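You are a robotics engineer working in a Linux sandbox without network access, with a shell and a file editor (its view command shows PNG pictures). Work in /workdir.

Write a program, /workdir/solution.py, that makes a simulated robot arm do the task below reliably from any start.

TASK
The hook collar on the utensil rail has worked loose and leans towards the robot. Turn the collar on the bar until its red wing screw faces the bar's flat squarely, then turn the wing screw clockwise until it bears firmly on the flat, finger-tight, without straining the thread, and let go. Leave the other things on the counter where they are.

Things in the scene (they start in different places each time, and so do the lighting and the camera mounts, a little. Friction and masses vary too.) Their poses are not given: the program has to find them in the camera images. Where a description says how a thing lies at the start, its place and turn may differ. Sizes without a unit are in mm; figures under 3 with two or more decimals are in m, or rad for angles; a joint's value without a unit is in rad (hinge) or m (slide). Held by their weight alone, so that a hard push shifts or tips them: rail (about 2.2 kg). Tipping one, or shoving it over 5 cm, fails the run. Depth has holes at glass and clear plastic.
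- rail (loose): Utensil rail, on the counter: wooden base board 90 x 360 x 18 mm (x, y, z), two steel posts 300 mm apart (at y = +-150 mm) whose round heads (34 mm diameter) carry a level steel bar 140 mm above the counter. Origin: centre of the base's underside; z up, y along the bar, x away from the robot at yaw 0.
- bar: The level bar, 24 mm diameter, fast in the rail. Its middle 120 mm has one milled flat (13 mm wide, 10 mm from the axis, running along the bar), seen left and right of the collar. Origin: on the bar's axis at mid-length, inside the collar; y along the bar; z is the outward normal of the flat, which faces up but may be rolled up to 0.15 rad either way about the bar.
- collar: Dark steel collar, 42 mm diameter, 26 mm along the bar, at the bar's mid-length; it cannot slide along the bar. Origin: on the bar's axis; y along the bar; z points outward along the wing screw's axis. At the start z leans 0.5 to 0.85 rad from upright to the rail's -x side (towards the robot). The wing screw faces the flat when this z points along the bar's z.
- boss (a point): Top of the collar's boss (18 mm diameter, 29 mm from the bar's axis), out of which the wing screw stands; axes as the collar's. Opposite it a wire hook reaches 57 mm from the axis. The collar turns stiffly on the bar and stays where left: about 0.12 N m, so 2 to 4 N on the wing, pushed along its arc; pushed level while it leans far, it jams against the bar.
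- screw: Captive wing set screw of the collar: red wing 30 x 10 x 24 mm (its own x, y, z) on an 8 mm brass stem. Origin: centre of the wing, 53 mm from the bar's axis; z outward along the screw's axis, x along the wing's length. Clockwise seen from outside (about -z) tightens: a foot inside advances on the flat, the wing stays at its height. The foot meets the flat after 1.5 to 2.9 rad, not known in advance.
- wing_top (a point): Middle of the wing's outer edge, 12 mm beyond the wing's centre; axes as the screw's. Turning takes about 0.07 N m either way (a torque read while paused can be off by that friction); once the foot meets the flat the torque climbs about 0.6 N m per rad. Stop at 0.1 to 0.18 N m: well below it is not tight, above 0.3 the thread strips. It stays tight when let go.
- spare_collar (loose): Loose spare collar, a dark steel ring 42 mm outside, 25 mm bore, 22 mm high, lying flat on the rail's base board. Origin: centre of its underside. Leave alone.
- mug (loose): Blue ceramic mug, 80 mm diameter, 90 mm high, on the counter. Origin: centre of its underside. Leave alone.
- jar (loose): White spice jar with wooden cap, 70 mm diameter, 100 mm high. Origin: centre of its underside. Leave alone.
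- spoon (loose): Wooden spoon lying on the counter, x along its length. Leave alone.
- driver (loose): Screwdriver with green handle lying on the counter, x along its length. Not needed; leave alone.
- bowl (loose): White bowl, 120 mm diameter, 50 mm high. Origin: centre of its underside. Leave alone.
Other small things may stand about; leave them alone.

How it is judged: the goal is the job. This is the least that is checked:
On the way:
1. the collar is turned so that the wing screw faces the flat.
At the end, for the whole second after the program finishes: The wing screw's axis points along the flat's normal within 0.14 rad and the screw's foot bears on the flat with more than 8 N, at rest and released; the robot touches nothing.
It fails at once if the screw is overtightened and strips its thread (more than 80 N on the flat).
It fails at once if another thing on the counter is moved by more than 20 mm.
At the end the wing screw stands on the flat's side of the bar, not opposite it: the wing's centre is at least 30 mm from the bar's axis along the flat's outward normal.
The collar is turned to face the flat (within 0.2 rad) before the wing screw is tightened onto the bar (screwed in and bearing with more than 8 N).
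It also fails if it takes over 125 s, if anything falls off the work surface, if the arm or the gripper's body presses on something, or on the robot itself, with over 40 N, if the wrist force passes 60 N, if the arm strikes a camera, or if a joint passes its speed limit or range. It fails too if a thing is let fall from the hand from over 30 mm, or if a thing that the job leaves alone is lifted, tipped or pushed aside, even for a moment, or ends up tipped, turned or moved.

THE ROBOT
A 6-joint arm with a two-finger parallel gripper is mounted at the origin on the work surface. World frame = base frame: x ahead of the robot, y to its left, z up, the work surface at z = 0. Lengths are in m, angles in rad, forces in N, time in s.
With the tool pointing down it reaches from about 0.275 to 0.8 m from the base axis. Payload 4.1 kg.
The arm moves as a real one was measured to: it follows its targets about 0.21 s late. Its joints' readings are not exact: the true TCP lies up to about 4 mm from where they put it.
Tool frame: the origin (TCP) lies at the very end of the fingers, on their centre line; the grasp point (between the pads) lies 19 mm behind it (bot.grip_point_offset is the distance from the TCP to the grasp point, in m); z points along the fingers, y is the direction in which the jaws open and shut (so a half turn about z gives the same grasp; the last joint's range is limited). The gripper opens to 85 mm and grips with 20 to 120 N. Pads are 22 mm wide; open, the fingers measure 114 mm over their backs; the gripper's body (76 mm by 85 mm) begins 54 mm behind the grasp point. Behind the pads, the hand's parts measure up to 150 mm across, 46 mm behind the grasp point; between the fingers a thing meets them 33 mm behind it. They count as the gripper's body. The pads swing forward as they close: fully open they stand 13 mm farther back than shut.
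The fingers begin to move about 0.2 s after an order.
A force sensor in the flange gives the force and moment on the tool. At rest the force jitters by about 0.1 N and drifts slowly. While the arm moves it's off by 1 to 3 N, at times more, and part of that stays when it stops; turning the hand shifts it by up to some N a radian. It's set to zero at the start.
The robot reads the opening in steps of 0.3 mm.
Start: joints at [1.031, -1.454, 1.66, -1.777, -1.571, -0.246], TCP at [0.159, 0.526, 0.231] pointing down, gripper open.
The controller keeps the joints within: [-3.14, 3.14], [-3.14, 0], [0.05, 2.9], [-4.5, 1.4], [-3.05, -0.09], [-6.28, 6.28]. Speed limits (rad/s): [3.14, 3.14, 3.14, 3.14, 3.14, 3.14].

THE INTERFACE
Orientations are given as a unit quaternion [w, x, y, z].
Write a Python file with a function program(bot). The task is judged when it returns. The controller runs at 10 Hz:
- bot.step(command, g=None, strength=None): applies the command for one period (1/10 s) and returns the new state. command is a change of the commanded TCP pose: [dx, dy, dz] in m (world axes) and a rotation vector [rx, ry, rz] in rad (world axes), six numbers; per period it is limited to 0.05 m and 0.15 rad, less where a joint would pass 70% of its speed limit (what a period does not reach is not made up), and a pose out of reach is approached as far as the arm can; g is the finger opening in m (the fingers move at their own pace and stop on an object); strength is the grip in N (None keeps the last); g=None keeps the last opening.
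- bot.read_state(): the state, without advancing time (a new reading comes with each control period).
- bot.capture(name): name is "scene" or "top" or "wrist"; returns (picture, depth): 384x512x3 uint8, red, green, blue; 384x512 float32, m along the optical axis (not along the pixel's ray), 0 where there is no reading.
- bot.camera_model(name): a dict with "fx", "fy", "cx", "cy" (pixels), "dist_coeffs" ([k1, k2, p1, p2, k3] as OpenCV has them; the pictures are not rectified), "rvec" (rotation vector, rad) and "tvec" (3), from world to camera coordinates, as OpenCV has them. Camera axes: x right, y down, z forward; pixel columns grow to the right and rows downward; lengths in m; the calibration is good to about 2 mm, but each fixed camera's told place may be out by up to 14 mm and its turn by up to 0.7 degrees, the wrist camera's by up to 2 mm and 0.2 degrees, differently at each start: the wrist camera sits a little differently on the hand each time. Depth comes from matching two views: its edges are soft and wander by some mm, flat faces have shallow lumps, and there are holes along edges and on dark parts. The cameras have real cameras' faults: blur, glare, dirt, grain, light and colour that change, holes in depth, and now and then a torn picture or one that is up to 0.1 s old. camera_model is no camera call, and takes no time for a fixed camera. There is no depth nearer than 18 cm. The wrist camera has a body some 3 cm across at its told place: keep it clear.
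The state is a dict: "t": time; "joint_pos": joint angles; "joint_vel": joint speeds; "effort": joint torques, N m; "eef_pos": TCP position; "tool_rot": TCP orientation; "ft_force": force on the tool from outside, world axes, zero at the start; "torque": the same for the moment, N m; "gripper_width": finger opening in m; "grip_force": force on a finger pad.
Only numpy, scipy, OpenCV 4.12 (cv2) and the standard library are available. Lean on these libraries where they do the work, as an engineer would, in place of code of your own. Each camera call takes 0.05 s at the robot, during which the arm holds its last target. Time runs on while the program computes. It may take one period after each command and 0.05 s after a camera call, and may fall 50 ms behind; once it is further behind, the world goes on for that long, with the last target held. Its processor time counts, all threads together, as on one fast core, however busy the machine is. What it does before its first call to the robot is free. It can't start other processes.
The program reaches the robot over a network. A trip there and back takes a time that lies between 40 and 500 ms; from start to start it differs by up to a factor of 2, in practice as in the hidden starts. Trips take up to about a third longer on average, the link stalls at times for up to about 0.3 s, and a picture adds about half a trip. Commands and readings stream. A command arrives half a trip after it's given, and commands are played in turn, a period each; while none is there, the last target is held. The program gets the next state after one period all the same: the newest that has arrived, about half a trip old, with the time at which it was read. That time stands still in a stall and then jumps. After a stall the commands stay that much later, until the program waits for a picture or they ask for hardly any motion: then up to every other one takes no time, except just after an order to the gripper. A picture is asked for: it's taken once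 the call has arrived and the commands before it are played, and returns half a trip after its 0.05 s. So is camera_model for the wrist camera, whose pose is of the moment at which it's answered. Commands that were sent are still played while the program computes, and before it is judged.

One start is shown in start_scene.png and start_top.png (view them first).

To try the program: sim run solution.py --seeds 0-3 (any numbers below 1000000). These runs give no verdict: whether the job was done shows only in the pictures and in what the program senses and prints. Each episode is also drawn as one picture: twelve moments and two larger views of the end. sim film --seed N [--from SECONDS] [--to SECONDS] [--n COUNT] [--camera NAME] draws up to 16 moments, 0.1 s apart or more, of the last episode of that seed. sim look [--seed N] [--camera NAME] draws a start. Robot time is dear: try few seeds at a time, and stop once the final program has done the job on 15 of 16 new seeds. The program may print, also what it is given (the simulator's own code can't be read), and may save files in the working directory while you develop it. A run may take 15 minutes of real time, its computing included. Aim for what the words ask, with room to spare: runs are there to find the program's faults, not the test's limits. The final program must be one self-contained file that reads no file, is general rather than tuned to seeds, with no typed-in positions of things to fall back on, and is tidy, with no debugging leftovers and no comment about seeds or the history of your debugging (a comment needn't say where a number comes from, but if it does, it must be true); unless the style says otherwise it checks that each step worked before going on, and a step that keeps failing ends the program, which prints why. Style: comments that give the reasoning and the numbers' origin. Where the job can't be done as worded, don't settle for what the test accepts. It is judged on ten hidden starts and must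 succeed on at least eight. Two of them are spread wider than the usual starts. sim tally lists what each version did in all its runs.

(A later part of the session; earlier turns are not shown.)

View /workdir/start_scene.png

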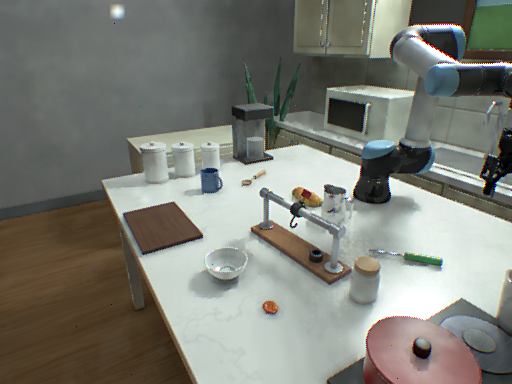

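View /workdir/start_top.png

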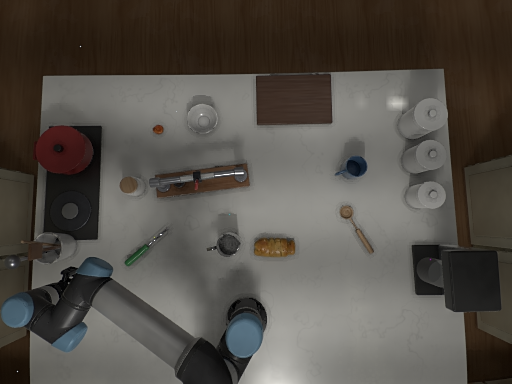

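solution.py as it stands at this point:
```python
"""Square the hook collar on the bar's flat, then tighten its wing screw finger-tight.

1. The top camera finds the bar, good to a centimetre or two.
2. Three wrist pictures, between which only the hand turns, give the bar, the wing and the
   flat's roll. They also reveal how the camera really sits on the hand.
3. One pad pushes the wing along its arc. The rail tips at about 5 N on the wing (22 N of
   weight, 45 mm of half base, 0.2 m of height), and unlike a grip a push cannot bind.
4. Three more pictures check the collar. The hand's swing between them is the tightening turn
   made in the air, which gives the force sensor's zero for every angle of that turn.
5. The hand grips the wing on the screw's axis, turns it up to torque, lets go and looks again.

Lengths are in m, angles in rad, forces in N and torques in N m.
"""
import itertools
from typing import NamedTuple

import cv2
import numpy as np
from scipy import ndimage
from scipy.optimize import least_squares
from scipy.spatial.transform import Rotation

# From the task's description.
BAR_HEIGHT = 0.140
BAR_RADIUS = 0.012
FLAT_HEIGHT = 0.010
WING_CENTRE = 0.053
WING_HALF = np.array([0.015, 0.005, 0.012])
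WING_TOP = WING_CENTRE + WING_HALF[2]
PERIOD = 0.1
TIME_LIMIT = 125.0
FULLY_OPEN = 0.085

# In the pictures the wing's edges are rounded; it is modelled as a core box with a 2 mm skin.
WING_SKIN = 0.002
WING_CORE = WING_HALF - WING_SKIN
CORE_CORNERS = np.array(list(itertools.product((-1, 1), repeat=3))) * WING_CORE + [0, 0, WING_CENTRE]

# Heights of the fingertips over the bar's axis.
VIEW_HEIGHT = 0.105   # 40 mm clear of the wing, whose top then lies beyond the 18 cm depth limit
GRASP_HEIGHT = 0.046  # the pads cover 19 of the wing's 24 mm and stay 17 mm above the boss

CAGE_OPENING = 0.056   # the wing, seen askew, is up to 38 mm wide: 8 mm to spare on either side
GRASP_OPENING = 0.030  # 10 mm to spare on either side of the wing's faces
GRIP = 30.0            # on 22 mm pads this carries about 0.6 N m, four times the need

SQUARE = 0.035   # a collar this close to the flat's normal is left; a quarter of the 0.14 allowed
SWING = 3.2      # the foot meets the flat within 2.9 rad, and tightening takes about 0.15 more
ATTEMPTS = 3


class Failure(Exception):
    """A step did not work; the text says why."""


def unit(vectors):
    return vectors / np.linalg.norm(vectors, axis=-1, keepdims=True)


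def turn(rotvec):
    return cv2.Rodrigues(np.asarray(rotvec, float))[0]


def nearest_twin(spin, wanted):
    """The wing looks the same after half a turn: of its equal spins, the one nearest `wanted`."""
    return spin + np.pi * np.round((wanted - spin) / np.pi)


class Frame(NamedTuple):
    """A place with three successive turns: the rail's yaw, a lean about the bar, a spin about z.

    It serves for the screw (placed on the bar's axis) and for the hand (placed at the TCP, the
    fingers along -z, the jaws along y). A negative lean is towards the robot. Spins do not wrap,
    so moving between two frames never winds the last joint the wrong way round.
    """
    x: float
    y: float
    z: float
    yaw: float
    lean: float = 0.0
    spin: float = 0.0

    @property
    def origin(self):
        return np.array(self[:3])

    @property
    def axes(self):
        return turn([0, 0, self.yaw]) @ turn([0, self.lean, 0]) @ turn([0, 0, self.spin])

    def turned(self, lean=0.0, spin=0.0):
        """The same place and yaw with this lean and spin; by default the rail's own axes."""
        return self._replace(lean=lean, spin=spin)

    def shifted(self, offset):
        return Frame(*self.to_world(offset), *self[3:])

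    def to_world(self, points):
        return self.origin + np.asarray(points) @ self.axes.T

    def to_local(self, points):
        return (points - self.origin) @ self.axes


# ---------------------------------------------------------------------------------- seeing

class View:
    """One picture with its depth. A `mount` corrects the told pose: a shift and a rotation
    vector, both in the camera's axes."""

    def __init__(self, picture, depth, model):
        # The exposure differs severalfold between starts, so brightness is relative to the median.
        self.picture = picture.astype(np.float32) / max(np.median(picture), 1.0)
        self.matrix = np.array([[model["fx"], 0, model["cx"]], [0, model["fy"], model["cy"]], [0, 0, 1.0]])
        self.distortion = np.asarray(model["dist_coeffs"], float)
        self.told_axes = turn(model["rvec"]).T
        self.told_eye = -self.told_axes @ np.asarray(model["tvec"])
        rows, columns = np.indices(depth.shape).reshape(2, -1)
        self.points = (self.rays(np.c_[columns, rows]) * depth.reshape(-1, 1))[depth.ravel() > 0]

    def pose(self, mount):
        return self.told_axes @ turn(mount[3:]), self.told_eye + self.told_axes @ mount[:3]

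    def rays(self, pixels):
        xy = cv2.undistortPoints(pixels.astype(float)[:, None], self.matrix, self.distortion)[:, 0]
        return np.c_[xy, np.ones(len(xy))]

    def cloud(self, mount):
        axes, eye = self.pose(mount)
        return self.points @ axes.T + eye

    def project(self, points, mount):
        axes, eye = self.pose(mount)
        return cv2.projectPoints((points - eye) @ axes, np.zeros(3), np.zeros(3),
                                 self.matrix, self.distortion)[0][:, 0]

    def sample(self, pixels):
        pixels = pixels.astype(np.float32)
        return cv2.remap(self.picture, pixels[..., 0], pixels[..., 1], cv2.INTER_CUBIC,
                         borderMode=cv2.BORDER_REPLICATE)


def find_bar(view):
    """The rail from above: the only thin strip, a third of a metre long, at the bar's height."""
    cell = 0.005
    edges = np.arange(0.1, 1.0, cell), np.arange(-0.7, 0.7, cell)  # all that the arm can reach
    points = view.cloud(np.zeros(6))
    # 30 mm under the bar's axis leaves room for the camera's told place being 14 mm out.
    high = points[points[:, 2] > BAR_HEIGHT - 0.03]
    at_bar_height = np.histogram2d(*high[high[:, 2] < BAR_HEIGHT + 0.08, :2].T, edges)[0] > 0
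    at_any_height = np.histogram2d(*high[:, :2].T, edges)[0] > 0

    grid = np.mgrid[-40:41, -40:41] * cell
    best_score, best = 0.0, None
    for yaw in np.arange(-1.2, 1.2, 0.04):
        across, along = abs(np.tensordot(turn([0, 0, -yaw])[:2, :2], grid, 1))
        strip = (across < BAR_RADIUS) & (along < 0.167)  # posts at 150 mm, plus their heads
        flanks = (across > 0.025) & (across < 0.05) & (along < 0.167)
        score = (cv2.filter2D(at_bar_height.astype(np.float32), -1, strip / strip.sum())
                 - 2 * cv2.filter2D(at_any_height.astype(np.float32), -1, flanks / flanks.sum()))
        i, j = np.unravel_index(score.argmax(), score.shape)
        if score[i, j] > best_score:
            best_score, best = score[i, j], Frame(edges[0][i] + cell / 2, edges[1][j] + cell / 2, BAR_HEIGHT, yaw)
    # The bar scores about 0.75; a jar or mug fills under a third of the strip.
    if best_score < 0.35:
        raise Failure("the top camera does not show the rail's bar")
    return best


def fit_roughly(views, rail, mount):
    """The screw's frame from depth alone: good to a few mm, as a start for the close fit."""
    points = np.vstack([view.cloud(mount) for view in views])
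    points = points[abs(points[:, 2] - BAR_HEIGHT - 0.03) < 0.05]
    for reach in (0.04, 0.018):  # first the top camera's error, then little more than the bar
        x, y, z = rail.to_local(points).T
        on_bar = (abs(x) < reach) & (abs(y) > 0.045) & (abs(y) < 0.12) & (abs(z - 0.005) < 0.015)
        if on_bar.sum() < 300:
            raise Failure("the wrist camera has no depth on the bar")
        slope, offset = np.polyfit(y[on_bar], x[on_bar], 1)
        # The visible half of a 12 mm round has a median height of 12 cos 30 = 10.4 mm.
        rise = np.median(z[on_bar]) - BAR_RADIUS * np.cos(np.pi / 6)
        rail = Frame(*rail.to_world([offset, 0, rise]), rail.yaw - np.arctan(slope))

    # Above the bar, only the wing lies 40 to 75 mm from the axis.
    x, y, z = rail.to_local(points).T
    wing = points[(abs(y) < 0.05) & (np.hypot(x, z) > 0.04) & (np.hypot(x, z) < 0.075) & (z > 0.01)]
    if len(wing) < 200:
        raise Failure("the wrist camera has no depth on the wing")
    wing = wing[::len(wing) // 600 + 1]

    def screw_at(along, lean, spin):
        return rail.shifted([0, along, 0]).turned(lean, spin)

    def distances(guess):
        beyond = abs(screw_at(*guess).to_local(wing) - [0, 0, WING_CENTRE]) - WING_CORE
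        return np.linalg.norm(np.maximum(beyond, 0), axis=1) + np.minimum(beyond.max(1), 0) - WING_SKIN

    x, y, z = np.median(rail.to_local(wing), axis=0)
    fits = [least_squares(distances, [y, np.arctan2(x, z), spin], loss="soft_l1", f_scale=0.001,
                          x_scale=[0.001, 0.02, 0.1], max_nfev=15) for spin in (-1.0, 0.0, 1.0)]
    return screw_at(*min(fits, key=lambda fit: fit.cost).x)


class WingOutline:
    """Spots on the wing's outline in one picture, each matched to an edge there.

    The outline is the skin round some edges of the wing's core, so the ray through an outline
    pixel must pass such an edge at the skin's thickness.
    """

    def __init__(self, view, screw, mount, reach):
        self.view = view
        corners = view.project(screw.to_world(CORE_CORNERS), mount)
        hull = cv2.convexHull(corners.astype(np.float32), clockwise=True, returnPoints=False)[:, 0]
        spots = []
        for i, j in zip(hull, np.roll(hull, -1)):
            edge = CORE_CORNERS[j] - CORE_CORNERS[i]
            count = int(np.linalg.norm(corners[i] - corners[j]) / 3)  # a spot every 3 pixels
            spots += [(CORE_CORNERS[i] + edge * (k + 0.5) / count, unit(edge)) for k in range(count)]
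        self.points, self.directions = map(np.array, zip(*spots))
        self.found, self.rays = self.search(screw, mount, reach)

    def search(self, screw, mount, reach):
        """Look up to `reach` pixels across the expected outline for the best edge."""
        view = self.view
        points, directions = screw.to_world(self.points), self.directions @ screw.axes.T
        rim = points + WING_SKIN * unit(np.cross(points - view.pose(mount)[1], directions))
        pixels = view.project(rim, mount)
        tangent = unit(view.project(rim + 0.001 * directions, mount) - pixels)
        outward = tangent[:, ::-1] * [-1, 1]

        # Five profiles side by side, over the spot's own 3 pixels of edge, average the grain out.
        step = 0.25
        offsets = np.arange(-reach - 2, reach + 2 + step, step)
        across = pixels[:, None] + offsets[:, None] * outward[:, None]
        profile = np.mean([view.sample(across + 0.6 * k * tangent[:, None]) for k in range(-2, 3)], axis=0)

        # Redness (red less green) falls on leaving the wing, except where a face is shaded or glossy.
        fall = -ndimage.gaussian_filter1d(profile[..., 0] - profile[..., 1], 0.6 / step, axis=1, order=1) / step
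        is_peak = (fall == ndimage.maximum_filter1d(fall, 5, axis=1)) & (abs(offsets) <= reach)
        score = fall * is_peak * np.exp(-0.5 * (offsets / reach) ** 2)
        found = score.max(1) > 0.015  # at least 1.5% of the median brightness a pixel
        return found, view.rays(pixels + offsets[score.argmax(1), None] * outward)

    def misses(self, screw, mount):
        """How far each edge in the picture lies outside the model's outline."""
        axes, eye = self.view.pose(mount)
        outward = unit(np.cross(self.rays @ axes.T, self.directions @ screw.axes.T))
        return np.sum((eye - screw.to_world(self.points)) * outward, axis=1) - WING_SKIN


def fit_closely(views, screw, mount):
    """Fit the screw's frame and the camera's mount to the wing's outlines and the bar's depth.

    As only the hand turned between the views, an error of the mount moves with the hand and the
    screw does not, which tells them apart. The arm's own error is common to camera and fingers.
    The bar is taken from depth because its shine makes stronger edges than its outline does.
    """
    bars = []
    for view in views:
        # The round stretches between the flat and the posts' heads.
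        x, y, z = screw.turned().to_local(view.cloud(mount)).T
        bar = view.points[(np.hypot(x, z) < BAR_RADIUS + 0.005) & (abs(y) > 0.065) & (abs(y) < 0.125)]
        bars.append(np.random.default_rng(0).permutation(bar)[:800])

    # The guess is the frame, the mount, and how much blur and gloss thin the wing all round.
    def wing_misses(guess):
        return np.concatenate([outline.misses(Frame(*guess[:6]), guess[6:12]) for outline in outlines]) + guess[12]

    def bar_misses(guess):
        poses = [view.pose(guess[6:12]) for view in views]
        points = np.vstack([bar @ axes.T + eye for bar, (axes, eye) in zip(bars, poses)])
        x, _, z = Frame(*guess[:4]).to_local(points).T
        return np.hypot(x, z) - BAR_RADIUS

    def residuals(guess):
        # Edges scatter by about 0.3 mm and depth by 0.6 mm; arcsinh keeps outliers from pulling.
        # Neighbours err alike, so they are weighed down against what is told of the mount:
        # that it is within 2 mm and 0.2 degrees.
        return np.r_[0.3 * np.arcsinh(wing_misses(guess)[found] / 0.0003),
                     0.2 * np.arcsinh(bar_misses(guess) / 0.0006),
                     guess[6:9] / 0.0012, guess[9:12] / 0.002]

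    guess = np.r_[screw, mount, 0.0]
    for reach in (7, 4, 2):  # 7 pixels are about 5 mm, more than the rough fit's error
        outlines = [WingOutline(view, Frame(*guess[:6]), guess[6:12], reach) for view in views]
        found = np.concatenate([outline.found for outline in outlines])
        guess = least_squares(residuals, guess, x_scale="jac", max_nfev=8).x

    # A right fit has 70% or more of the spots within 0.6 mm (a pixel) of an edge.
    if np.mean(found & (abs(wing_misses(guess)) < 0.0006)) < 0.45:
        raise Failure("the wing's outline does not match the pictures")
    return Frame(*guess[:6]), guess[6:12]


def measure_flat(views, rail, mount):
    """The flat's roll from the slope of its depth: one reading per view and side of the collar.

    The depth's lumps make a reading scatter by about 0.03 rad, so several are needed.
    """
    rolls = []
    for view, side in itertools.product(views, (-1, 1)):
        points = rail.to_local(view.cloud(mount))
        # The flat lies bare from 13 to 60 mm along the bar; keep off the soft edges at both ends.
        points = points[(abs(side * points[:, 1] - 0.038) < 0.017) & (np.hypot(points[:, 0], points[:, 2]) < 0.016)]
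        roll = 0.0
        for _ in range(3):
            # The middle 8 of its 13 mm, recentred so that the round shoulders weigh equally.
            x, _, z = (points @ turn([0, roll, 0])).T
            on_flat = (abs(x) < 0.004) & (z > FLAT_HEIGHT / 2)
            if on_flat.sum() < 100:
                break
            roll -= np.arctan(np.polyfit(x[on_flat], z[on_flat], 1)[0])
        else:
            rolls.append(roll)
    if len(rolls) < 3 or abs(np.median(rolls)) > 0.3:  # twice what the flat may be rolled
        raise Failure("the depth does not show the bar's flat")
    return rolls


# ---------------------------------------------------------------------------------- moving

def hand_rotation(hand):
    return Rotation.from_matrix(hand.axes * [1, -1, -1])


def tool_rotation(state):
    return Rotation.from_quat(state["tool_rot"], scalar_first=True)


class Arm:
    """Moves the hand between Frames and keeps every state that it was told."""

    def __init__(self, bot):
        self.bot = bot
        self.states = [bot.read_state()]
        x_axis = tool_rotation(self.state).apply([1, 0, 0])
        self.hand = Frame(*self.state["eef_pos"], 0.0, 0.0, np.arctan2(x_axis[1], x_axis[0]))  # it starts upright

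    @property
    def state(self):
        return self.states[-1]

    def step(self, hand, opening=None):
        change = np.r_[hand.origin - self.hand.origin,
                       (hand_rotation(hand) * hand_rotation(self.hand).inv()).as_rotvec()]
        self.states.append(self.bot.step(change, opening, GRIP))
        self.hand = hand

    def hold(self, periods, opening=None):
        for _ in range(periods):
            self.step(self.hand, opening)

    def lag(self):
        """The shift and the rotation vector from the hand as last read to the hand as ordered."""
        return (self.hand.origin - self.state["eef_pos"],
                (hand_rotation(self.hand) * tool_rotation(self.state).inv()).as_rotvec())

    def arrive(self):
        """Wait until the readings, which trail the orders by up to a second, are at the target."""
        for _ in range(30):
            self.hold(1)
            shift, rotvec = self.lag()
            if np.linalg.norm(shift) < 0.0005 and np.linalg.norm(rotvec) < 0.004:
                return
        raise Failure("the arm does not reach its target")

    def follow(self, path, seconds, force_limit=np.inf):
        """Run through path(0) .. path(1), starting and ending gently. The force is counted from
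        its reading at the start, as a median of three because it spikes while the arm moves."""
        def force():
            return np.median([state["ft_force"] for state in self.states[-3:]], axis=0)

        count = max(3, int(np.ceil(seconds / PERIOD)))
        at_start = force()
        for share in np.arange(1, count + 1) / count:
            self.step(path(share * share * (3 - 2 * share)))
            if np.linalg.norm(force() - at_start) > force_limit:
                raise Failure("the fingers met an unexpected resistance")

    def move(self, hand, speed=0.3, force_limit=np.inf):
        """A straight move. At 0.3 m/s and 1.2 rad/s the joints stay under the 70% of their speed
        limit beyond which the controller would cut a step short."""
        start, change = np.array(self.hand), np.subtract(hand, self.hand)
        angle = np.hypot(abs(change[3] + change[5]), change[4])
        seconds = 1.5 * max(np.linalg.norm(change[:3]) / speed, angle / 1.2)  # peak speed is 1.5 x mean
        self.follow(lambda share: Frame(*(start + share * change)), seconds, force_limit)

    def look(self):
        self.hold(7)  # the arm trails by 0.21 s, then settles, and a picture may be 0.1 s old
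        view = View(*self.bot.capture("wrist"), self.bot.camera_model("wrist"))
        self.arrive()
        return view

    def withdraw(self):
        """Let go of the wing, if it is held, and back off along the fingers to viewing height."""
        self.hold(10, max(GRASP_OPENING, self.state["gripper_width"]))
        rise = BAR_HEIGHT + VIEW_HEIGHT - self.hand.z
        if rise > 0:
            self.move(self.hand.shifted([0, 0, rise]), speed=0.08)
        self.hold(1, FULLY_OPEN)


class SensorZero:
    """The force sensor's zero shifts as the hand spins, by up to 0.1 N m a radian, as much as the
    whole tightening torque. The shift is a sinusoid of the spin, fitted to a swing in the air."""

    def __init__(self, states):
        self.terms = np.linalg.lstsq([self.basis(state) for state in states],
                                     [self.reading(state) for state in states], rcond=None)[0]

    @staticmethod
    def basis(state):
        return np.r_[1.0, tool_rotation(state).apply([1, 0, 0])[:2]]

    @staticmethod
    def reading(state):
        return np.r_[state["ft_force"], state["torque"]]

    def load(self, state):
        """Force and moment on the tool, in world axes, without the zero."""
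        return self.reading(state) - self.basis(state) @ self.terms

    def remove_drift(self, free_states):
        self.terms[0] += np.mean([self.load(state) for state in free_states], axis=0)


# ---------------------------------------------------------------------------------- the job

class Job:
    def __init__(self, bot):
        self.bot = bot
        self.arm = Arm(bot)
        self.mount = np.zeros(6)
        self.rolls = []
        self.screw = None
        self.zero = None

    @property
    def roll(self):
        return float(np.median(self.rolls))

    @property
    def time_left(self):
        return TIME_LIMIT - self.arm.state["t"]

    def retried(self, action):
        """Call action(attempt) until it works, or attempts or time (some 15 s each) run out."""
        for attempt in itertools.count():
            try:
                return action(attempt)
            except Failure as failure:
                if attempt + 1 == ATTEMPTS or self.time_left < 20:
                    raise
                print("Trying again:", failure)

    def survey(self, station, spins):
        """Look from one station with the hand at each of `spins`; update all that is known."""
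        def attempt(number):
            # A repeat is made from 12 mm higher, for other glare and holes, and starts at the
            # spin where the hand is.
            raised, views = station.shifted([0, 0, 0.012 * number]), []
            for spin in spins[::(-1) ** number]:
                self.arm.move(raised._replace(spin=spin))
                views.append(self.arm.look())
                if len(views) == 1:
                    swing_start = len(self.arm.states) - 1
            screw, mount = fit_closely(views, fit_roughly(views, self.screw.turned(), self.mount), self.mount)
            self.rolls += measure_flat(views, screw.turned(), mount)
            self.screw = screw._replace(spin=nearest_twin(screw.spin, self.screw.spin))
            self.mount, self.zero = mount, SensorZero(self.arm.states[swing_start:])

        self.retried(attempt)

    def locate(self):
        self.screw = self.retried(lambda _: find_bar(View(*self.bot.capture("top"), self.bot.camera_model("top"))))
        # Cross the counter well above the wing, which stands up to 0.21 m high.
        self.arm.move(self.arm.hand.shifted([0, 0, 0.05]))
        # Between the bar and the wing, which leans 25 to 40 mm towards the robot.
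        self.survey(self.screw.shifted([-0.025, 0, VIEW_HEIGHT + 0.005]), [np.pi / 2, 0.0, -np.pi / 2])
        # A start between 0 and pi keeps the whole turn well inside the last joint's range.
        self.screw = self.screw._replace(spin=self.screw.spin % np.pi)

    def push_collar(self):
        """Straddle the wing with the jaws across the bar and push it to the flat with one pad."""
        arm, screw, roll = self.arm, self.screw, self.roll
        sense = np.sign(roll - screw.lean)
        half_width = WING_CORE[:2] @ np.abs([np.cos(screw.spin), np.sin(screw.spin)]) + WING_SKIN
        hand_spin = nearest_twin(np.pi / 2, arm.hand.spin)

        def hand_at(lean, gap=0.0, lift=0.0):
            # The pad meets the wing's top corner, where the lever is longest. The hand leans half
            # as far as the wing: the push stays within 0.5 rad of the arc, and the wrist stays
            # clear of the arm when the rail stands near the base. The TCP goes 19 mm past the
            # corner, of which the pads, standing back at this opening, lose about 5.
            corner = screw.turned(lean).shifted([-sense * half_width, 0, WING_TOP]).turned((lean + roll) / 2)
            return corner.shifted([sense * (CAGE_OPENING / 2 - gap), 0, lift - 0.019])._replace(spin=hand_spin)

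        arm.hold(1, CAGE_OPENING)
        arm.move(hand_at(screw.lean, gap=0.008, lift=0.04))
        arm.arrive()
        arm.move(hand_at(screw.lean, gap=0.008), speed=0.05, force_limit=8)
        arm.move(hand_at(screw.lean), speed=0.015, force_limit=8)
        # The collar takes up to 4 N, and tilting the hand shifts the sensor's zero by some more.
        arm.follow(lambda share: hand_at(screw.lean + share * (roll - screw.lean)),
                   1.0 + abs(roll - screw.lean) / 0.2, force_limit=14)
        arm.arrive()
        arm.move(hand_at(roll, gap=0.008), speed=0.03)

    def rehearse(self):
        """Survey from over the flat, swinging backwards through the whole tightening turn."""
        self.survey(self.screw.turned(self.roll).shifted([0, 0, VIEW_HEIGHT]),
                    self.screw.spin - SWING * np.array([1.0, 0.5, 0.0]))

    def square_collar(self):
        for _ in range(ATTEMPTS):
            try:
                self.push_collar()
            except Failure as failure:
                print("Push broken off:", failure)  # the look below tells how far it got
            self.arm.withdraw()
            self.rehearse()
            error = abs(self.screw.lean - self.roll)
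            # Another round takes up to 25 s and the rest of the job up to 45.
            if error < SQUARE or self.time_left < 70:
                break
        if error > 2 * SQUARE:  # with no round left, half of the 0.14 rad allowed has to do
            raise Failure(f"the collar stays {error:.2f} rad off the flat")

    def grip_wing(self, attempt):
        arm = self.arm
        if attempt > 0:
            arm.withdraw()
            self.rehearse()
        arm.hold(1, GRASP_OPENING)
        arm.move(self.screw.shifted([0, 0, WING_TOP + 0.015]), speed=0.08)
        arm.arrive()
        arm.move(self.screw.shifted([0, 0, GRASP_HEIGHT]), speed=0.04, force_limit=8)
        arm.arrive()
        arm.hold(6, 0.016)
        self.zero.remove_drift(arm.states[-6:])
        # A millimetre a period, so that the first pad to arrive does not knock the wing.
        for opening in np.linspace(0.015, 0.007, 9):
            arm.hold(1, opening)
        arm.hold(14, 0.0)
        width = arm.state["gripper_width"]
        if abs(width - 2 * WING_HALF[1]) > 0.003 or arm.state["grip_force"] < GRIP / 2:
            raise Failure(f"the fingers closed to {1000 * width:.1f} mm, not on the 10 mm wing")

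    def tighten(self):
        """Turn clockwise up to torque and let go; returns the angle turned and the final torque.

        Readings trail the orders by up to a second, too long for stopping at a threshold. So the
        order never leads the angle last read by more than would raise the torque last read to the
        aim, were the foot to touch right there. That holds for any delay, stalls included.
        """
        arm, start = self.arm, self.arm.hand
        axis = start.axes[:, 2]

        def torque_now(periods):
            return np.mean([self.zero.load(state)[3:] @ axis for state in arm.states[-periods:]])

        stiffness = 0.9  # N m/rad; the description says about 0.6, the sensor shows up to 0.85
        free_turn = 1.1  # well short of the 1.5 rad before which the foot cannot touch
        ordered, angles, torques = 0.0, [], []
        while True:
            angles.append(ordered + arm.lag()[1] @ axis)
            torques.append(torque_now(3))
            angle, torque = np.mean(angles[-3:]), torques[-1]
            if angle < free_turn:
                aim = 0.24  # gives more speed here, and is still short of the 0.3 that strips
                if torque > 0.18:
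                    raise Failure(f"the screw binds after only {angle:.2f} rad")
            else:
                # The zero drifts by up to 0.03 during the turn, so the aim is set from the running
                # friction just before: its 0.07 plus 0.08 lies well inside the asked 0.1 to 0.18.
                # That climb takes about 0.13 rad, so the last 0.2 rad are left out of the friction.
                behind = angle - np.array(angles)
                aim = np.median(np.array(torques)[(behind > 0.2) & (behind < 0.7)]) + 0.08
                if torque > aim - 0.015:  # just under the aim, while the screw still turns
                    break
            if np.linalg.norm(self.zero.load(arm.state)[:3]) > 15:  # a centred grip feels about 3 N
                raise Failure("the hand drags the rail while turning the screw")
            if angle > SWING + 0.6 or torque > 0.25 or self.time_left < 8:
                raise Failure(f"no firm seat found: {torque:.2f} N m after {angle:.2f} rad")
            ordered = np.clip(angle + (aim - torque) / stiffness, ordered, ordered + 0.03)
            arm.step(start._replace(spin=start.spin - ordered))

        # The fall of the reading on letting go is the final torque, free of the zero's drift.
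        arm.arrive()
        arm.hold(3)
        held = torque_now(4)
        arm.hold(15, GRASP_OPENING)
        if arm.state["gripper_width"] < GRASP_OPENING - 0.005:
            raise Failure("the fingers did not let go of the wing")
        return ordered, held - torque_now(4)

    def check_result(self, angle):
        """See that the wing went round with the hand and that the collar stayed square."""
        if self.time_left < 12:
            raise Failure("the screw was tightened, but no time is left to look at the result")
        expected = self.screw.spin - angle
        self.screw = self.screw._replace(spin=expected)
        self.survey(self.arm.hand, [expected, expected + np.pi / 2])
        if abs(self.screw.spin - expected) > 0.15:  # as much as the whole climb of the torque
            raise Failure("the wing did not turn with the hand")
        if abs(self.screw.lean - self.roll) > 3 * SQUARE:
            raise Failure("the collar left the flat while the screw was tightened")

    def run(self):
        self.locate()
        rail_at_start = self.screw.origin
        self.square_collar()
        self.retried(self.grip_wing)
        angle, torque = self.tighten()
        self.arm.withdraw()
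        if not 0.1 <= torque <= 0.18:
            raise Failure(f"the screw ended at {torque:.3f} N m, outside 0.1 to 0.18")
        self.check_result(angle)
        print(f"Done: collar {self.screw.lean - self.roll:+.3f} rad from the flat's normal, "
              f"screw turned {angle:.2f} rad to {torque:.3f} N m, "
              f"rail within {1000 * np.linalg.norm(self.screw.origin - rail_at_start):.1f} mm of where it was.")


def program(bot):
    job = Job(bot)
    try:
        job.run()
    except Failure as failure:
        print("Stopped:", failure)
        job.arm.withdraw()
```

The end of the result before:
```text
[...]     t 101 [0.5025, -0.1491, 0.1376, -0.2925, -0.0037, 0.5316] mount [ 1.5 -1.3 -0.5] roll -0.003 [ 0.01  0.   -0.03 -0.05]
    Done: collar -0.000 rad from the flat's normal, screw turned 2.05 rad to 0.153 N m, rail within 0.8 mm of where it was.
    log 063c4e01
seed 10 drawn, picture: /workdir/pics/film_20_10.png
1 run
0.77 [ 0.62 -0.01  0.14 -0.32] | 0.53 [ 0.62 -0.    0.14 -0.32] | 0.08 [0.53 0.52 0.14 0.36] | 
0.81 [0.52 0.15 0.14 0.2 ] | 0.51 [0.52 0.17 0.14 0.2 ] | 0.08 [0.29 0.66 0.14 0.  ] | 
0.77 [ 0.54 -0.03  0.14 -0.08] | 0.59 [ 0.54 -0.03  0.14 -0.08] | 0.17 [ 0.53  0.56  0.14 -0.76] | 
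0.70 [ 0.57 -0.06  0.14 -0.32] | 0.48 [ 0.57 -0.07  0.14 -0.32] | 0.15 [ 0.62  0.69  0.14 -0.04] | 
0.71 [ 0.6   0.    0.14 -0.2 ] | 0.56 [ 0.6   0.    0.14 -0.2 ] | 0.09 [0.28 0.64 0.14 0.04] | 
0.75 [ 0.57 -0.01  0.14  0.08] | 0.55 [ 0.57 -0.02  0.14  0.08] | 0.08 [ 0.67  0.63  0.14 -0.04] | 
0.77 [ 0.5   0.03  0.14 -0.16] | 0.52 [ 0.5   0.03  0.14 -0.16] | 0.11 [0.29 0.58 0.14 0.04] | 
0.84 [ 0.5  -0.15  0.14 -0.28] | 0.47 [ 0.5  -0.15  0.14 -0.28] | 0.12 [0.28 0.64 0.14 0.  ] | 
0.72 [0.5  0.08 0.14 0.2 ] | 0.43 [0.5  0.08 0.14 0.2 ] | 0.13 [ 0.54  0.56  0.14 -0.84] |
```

```bash
cd /workdir; sed -i 's/if best_score < 0.35:/if best_score < 0.3:/; s/# The bar scores about 0.75; a jar or mug fills under a third of the strip./# The bar scores about 0.75, or 0.5 with a third of the depth missing; other things under 0.2./' solution.py; awk 'length>120{print FILENAME": "FNR}' solution.py; sed -n '1,60p;/^class Job/,$p' solution.py
```

```bash
cd /workdir; sim run solution.py --seeds 100-103
```

```text
"""Square the hook collar on the bar's flat, then tighten its wing screw finger-tight.

1. The top camera finds the bar, good to a centimetre or two.
2. Three wrist pictures, between which only the hand turns, give the bar, the wing and the
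   flat's roll. They also reveal how the camera really sits on the hand.
3. One pad pushes the wing along its arc. The rail tips at about 5 N on the wing (22 N of
   weight, 45 mm of half base, 0.2 m of height), and unlike a grip a push cannot bind.
4. Three more pictures check the collar. The hand's swing between them is the tightening turn
   made in the air, which gives the force sensor's zero for every angle of that turn.
5. The hand grips the wing on the screw's axis, turns it up to torque, lets go and looks again.

Lengths are in m, angles in rad, forces in N and torques in N m.
"""
import itertools
from typing import NamedTuple

import cv2
import numpy as np
from scipy import ndimage
from scipy.optimize import least_squares
from scipy.spatial.transform import Rotation

# From the task's description.
BAR_HEIGHT = 0.140
BAR_RADIUS = 0.012
FLAT_HEIGHT = 0.010
WING_CENTRE = 0.053
WING_HALF = np.array([0.015, 0.005, 0.012])
WING_TOP = WING_CENTRE + WING_HALF[2]
PERIOD = 0.1
TIME_LIMIT = 125.0
FULLY_OPEN = 0.085

# In the pictures the wing's edges are rounded; it is modelled as a core box with a 2 mm skin.
WING_SKIN = 0.002
WING_CORE = WING_HALF - WING_SKIN
CORE_CORNERS = np.array(list(itertools.product((-1, 1), repeat=3))) * WING_CORE + [0, 0, WING_CENTRE]

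# Heights of the fingertips over the bar's axis.
VIEW_HEIGHT = 0.105   # 40 mm clear of the wing, whose top then lies beyond the 18 cm depth limit
GRASP_HEIGHT = 0.046  # the pads cover 19 of the wing's 24 mm and stay 17 mm above the boss

CAGE_OPENING = 0.056   # the wing, seen askew, is up to 38 mm wide: 8 mm to spare on either side
GRASP_OPENING = 0.030  # 10 mm to spare on either side of the wing's faces
GRIP = 30.0            # on 22 mm pads this carries about 0.6 N m, four times the need

SQUARE = 0.035   # a collar this close to the flat's normal is left; a quarter of the 0.14 allowed
SWING = 3.2      # the foot meets the flat within 2.9 rad, and tightening takes about 0.15 more
ATTEMPTS = 3


class Failure(Exception):
    """A step did not work; the text says why."""


def unit(vectors):
    return vectors / np.linalg.norm(vectors, axis=-1, keepdims=True)


def turn(rotvec):
class Job:
    def __init__(self, bot):
        self.bot = bot
        self.arm = Arm(bot)
        self.mount = np.zeros(6)
        self.rolls = []
        self.screw = None
        self.zero = None

    @property
    def roll(self):
        return float(np.median(self.rolls))

    @property
    def time_left(self):
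        return TIME_LIMIT - self.arm.state["t"]

    def retried(self, action):
        """Call action(attempt) until it works, or attempts or time (some 15 s each) run out."""
        for attempt in itertools.count():
            try:
                return action(attempt)
            except Failure as failure:
                if attempt + 1 == ATTEMPTS or self.time_left < 20:
                    raise
                print("Trying again:", failure)

    def survey(self, station, spins):
        """Look from one station with the hand at each of `spins`; update all that is known."""
        def attempt(number):
            # A repeat is made from 12 mm higher, for other glare and holes, and starts at the
            # spin where the hand is.
            raised, views = station.shifted([0, 0, 0.012 * number]), []
            for spin in spins[::(-1) ** number]:
                self.arm.move(raised._replace(spin=spin))
                views.append(self.arm.look())
                if len(views) == 1:
                    swing_start = len(self.arm.states) - 1
            screw, mount = fit_closely(views, fit_roughly(views, self.screw.turned(), self.mount), self.mount)
            self.rolls += measure_flat(views, screw.turned(), mount)
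            self.screw = screw._replace(spin=nearest_twin(screw.spin, self.screw.spin))
            self.mount, self.zero = mount, SensorZero(self.arm.states[swing_start:])

        self.retried(attempt)

    def locate(self):
        self.screw = self.retried(lambda _: find_bar(View(*self.bot.capture("top"), self.bot.camera_model("top"))))
        # Cross the counter well above the wing, which stands up to 0.21 m high.
        self.arm.move(self.arm.hand.shifted([0, 0, 0.05]))
        # Between the bar and the wing, which leans 25 to 40 mm towards the robot.
        self.survey(self.screw.shifted([-0.025, 0, VIEW_HEIGHT + 0.005]), [np.pi / 2, 0.0, -np.pi / 2])
        # A start between 0 and pi keeps the whole turn well inside the last joint's range.
        self.screw = self.screw._replace(spin=self.screw.spin % np.pi)

    def push_collar(self):
        """Straddle the wing with the jaws across the bar and push it to the flat with one pad."""
        arm, screw, roll = self.arm, self.screw, self.roll
        sense = np.sign(roll - screw.lean)
        half_width = WING_CORE[:2] @ np.abs([np.cos(screw.spin), np.sin(screw.spin)]) + WING_SKIN
        hand_spin = nearest_twin(np.pi / 2, arm.hand.spin)

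        def hand_at(lean, gap=0.0, lift=0.0):
            # The pad meets the wing's top corner, where the lever is longest. The hand leans half
            # as far as the wing: the push stays within 0.5 rad of the arc, and the wrist stays
            # clear of the arm when the rail stands near the base. The TCP goes 19 mm past the
            # corner, of which the pads, standing back at this opening, lose about 5.
            corner = screw.turned(lean).shifted([-sense * half_width, 0, WING_TOP]).turned((lean + roll) / 2)
            return corner.shifted([sense * (CAGE_OPENING / 2 - gap), 0, lift - 0.019])._replace(spin=hand_spin)

        arm.hold(1, CAGE_OPENING)
        arm.move(hand_at(screw.lean, gap=0.008, lift=0.04))
        arm.arrive()
        arm.move(hand_at(screw.lean, gap=0.008), speed=0.05, force_limit=8)
        arm.move(hand_at(screw.lean), speed=0.015, force_limit=8)
        # The collar takes up to 4 N, and tilting the hand shifts the sensor's zero by some more.
        arm.follow(lambda share: hand_at(screw.lean + share * (roll - screw.lean)),
                   1.0 + abs(roll - screw.lean) / 0.2, force_limit=14)
        arm.arrive()
        arm.move(hand_at(roll, gap=0.008), speed=0.03)

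    def rehearse(self):
        """Survey from over the flat, swinging backwards through the whole tightening turn."""
        self.survey(self.screw.turned(self.roll).shifted([0, 0, VIEW_HEIGHT]),
                    self.screw.spin - SWING * np.array([1.0, 0.5, 0.0]))

    def square_collar(self):
        for _ in range(ATTEMPTS):
            try:
                self.push_collar()
            except Failure as failure:
                print("Push broken off:", failure)  # the look below tells how far it got
            self.arm.withdraw()
            self.rehearse()
            error = abs(self.screw.lean - self.roll)
            # Another round takes up to 25 s and the rest of the job up to 45.
            if error < SQUARE or self.time_left < 70:
                break
        if error > 2 * SQUARE:  # with no round left, half of the 0.14 rad allowed has to do
            raise Failure(f"the collar stays {error:.2f} rad off the flat")

    def grip_wing(self, attempt):
        arm = self.arm
        if attempt > 0:
            arm.withdraw()
            self.rehearse()
        arm.hold(1, GRASP_OPENING)
        arm.move(self.screw.shifted([0, 0, WING_TOP + 0.015]), speed=0.08)
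        arm.arrive()
        arm.move(self.screw.shifted([0, 0, GRASP_HEIGHT]), speed=0.04, force_limit=8)
        arm.arrive()
        arm.hold(6, 0.016)
        self.zero.remove_drift(arm.states[-6:])
        # A millimetre a period, so that the first pad to arrive does not knock the wing.
        for opening in np.linspace(0.015, 0.007, 9):
            arm.hold(1, opening)
        arm.hold(14, 0.0)
        width = arm.state["gripper_width"]
        if abs(width - 2 * WING_HALF[1]) > 0.003 or arm.state["grip_force"] < GRIP / 2:
            raise Failure(f"the fingers closed to {1000 * width:.1f} mm, not on the 10 mm wing")

    def tighten(self):
        """Turn clockwise up to torque and let go; returns the angle turned and the final torque.

        Readings trail the orders by up to a second, too long for stopping at a threshold. So the
        order never leads the angle last read by more than would raise the torque last read to the
        aim, were the foot to touch right there. That holds for any delay, stalls included.
        """
        arm, start = self.arm, self.arm.hand
        axis = start.axes[:, 2]

        def torque_now(periods):
            return np.mean([self.zero.load(state)[3:] @ axis for state in arm.states[-periods:]])

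        stiffness = 0.9  # N m/rad; the description says about 0.6, the sensor shows up to 0.85
        free_turn = 1.1  # well short of the 1.5 rad before which the foot cannot touch
        ordered, angles, torques = 0.0, [], []
        while True:
            angles.append(ordered + arm.lag()[1] @ axis)
            torques.append(torque_now(3))
            angle, torque = np.mean(angles[-3:]), torques[-1]
            if angle < free_turn:
                aim = 0.24  # gives more speed here, and is still short of the 0.3 that strips
                if torque > 0.18:
                    raise Failure(f"the screw binds after only {angle:.2f} rad")
            else:
                # The zero drifts by up to 0.03 during the turn, so the aim is set from the running
                # friction just before: its 0.07 plus 0.08 lies well inside the asked 0.1 to 0.18.
                # That climb takes about 0.13 rad, so the last 0.2 rad are left out of the friction.
                behind = angle - np.array(angles)
                aim = np.median(np.array(torques)[(behind > 0.2) & (behind < 0.7)]) + 0.08
                if torque > aim - 0.015:  # just under the aim, while the screw still turns
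                    break
            if np.linalg.norm(self.zero.load(arm.state)[:3]) > 15:  # a centred grip feels about 3 N
                raise Failure("the hand drags the rail while turning the screw")
            if angle > SWING + 0.6 or torque > 0.25 or self.time_left < 8:
                raise Failure(f"no firm seat found: {torque:.2f} N m after {angle:.2f} rad")
            ordered = np.clip(angle + (aim - torque) / stiffness, ordered, ordered + 0.03)
            arm.step(start._replace(spin=start.spin - ordered))

        # The fall of the reading on letting go is the final torque, free of the zero's drift.
        arm.arrive()
        arm.hold(3)
        held = torque_now(4)
        arm.hold(15, GRASP_OPENING)
        if arm.state["gripper_width"] < GRASP_OPENING - 0.005:
            raise Failure("the fingers did not let go of the wing")
        return ordered, held - torque_now(4)

    def check_result(self, angle):
        """See that the wing went round with the hand and that the collar stayed square."""
        if self.time_left < 12:
            raise Failure("the screw was tightened, but no time is left to look at the result")
        expected = self.screw.spin - angle
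        self.screw = self.screw._replace(spin=expected)
        self.survey(self.arm.hand, [expected, expected + np.pi / 2])
        if abs(self.screw.spin - expected) > 0.15:  # as much as the whole climb of the torque
            raise Failure("the wing did not turn with the hand")
        if abs(self.screw.lean - self.roll) > 3 * SQUARE:
            raise Failure("the collar left the flat while the screw was tightened")

    def run(self):
        self.locate()
        rail_at_start = self.screw.origin
        self.square_collar()
        self.retried(self.grip_wing)
        angle, torque = self.tighten()
        self.arm.withdraw()
        if not 0.1 <= torque <= 0.18:
            raise Failure(f"the screw ended at {torque:.3f} N m, outside 0.1 to 0.18")
        self.check_result(angle)
        print(f"Done: collar {self.screw.lean - self.roll:+.3f} rad from the flat's normal, "
              f"screw turned {angle:.2f} rad to {torque:.3f} N m, "
              f"rail within {1000 * np.linalg.norm(self.screw.origin - rail_at_start):.1f} mm of where it was.")


def program(bot):
    job = Job(bot)
    try:
        job.run()
    except Failure as failure:
        print("Stopped:", failure)
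        job.arm.withdraw()
```

```text
seed 100: ran (60.33 s, 0.55 s of it while the program computed)
  peaks (forces smoothed over 0.04 s; joint_speed as a share of its limit): {'wrist_N': 3.17, 'joint_speed': 0.47}
  printed:
    Done: collar +0.015 rad from the flat's normal, screw turned 1.92 rad to 0.147 N m, rail within 1.0 mm of where it was.
seed 101: ran (62.87 s, 0.61 s of it while the program computed)
  peaks (forces smoothed over 0.04 s; joint_speed as a share of its limit): {'wrist_N': 2.4, 'joint_speed': 0.45}
  printed:
    Done: collar +0.007 rad from the flat's normal, screw turned 1.84 rad to 0.151 N m, rail within 0.7 mm of where it was.
seed 102: ran (61.08 s, 0.47 s of it while the program computed)
  peaks (forces smoothed over 0.04 s; joint_speed as a share of its limit): {'wrist_N': 3.02, 'joint_speed': 0.4}
  printed:
    Done: collar +0.006 rad from the flat's normal, screw turned 1.80 rad to 0.152 N m, rail within 0.7 mm of where it was.
seed 103: ran (66.06 s, 0.57 s of it while the program computed)
  peaks (forces smoothed over 0.04 s; joint_speed as a share of its limit): {'wrist_N': 3.53, 'joint_speed': 0.37}
  printed:
    Done: collar -0.004 rad from the flat's normal, screw turned 2.55 rad to 0.154 N m, rail within 0.8 mm of where it was.
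seed 100 drawn, picture: /workdir/pics/film_24_100.png
seed 101 drawn, picture: /workdir/pics/film_24_101.png
seed 102 drawn, picture: /workdir/pics/film_24_102.png
seed 103 drawn, picture: /workdir/pics/film_24_103.png
4 run
```

```bash
cd /workdir; sim run solution.py --seeds 104-109 | grep -v drawn
```

```bash
cd /workdir; sim film --seed 103 --from 14 --to 60 --n 16 --camera wrist
```

View /workdir/pics/film_24_100.png

```text
seed 104: ran (59.89 s, 0.47 s of it while the program computed)
  peaks (forces smoothed over 0.04 s; joint_speed as a share of its limit): {'wrist_N': 2.69, 'joint_speed': 0.54}
  printed:
    Done: collar +0.003 rad from the flat's normal, screw turned 1.99 rad to 0.143 N m, rail within 1.0 mm of where it was.
seed 105: ran (61.2 s, 0.58 s of it while the program computed)
  peaks (forces smoothed over 0.04 s; joint_speed as a share of its limit): {'wrist_N': 2.72, 'joint_speed': 0.47}
  printed:
    Done: collar +0.010 rad from the flat's normal, screw turned 1.81 rad to 0.149 N m, rail within 0.7 mm of where it was.
seed 106: ran (67.01 s, 0.54 s of it while the program computed)
  peaks (forces smoothed over 0.04 s; joint_speed as a share of its limit): {'wrist_N': 2.94, 'joint_speed': 0.38}
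  printed:
    Done: collar -0.001 rad from the flat's normal, screw turned 2.50 rad to 0.150 N m, rail within 0.9 mm of where it was.
seed 107: ran (60.49 s, 0.53 s of it while the program computed)
  peaks (forces smoothed over 0.04 s; joint_speed as a share of its limit): {'wrist_N': 2.97, 'joint_speed': 0.37}
  printed:
    Done: collar +0.010 rad from the flat's normal, screw turned 2.41 rad to 0.149 N m, rail within 1.0 mm of where it was.
seed 108: ran (67.08 s, 0.54 s of it while the program computed)
  peaks (forces smoothed over 0.04 s; joint_speed as a share of its limit): {'wrist_N': 3.39, 'joint_speed': 0.42}
  printed:
    Done: collar -0.005 rad from the flat's normal, screw turned 2.31 rad to 0.151 N m, rail within 0.6 mm of where it was.
seed 109: ran (66.32 s, 0.47 s of it while the program computed)
  peaks (forces smoothed over 0.04 s; joint_speed as a share of its limit): {'wrist_N': 2.83, 'joint_speed': 0.4}
  printed:
    Done: collar -0.017 rad from the flat's normal, screw turned 2.72 rad to 0.155 N m, rail within 0.6 mm of where it was.
6 run
```

```text
picture: /workdir/pics/part_0_103.png
```

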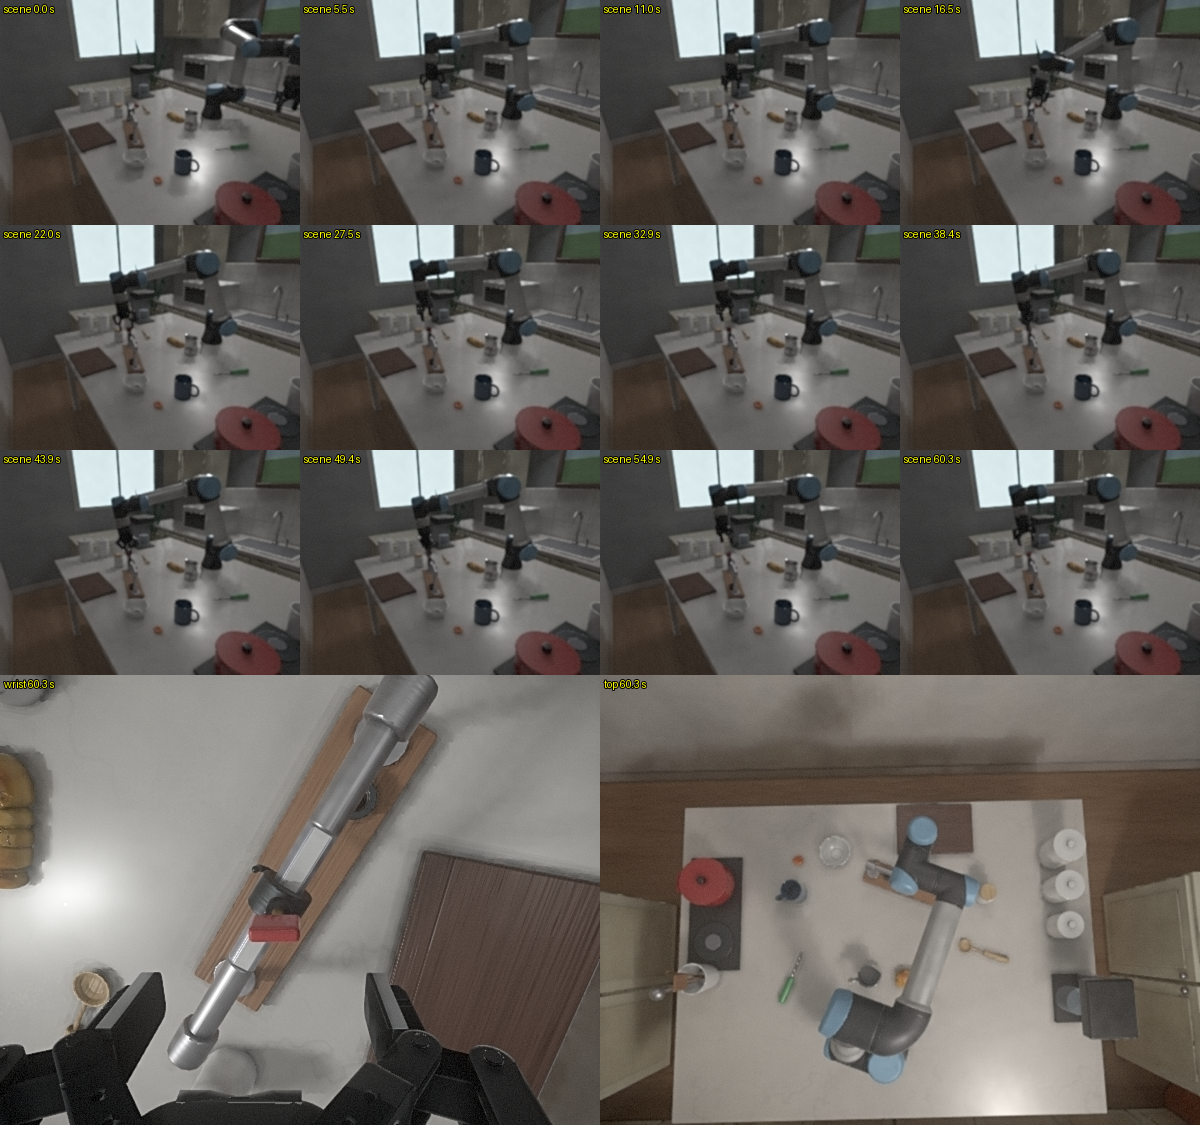

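```bash
cd /workdir; sim run solution.py --seeds 110-115 | grep -v drawn; sim tally
```

View /workdir/pics/part_0_103.png

```text
seed 110: ran (65.48 s, 0.68 s of it while the program computed)
  peaks (forces smoothed over 0.04 s; joint_speed as a share of its limit): {'wrist_N': 2.75, 'joint_speed': 0.48}
  printed:
    Done: collar -0.003 rad from the flat's normal, screw turned 2.81 rad to 0.150 N m, rail within 0.8 mm of where it was.
seed 111: ran (61.73 s, 0.76 s of it while the program computed)
  peaks (forces smoothed over 0.04 s; joint_speed as a share of its limit): {'wrist_N': 2.53, 'joint_speed': 0.37}
  printed:
    Done: collar +0.004 rad from the flat's normal, screw turned 1.90 rad to 0.153 N m, rail within 1.0 mm of where it was.
seed 112: ran (63.72 s, 0.86 s of it while the program computed)
  peaks (forces smoothed over 0.04 s; joint_speed as a share of its limit): {'wrist_N': 3.02, 'joint_speed': 0.46}
  printed:
    Done: collar -0.010 rad from the flat's normal, screw turned 1.89 rad to 0.153 N m, rail within 0.7 mm of where it was.
seed 113: ran (66.12 s, 0.53 s of it while the program computed)
  peaks (forces smoothed over 0.04 s; joint_speed as a share of its limit): {'wrist_N': 2.74, 'joint_speed': 0.51}
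  printed:
    Done: collar +0.006 rad from the flat's normal, screw turned 2.30 rad to 0.163 N m, rail within 0.2 mm of where it was.
seed 114: ran (67.99 s, 0.63 s of it while the program computed)
  peaks (forces smoothed over 0.04 s; joint_speed as a share of its limit): {'wrist_N': 3.14, 'joint_speed': 0.37}
  printed:
    Done: collar +0.006 rad from the flat's normal, screw turned 2.36 rad to 0.140 N m, rail within 0.9 mm of where it was.
seed 115: ran (60.4 s, 0.72 s of it while the program computed)
  peaks (forces smoothed over 0.04 s; joint_speed as a share of its limit): {'wrist_N': 3.03, 'joint_speed': 0.37}
  printed:
    Done: collar -0.009 rad from the flat's normal, screw turned 2.11 rad to 0.144 N m, rail within 1.0 mm of where it was.
6 run
version 1, dev/probe0.py: 4 runs, on seeds 0-3; peak wrist force 0 N, highest fall 0 mm, largest shift of a thing to be left alone 0 mm
version 2, dev/probe1.py: 4 runs, on seeds 0-3; peak wrist force 1 N, highest fall 0 mm, largest shift of a thing to be left alone 0 mm
version 3, dev/run.py: 2 runs, on seeds 0-1; peak wrist force 4 N, highest fall 0 mm, largest shift of a thing to be left alone 0 mm
version 4, dev/run.py: 4 runs, on seeds 2-5; peak wrist force 4 N, highest fall 0 mm, largest shift of a thing to be left alone 0 mm
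version 5, dev/run.py: 5 runs, on seeds 5-9; peak wrist force 4 N, highest fall 0 mm, largest shift of a thing to be left alone 0 mm
version 6, dev/inj.py: 1 runs, on seeds 10; peak wrist force 3 N, highest fall 0 mm, largest shift of a thing to be left alone 0 mm
version 7, solution.py as it stands: 16 runs, on seeds 100-115; peak wrist force 4 N, highest fall 0 mm, largest shift of a thing to be left alone 0 mm
```

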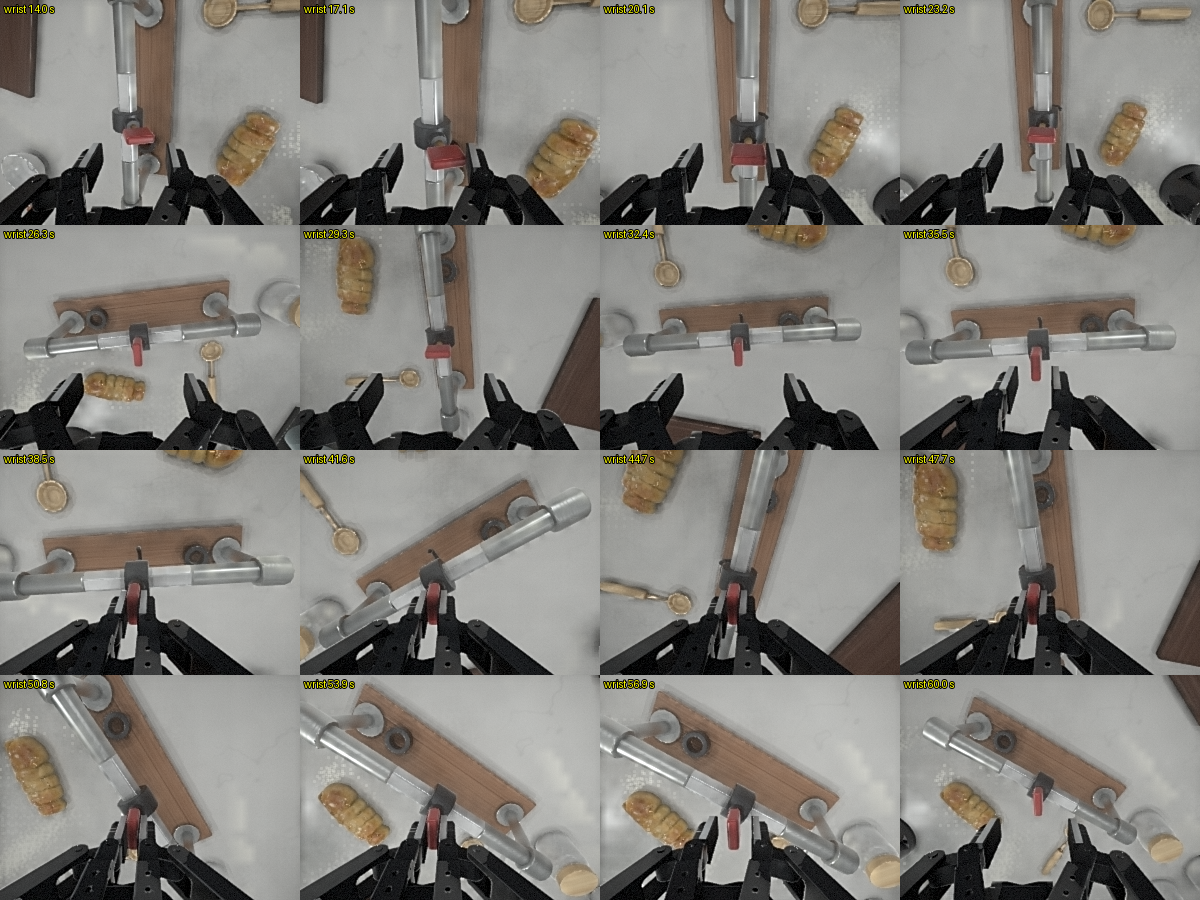

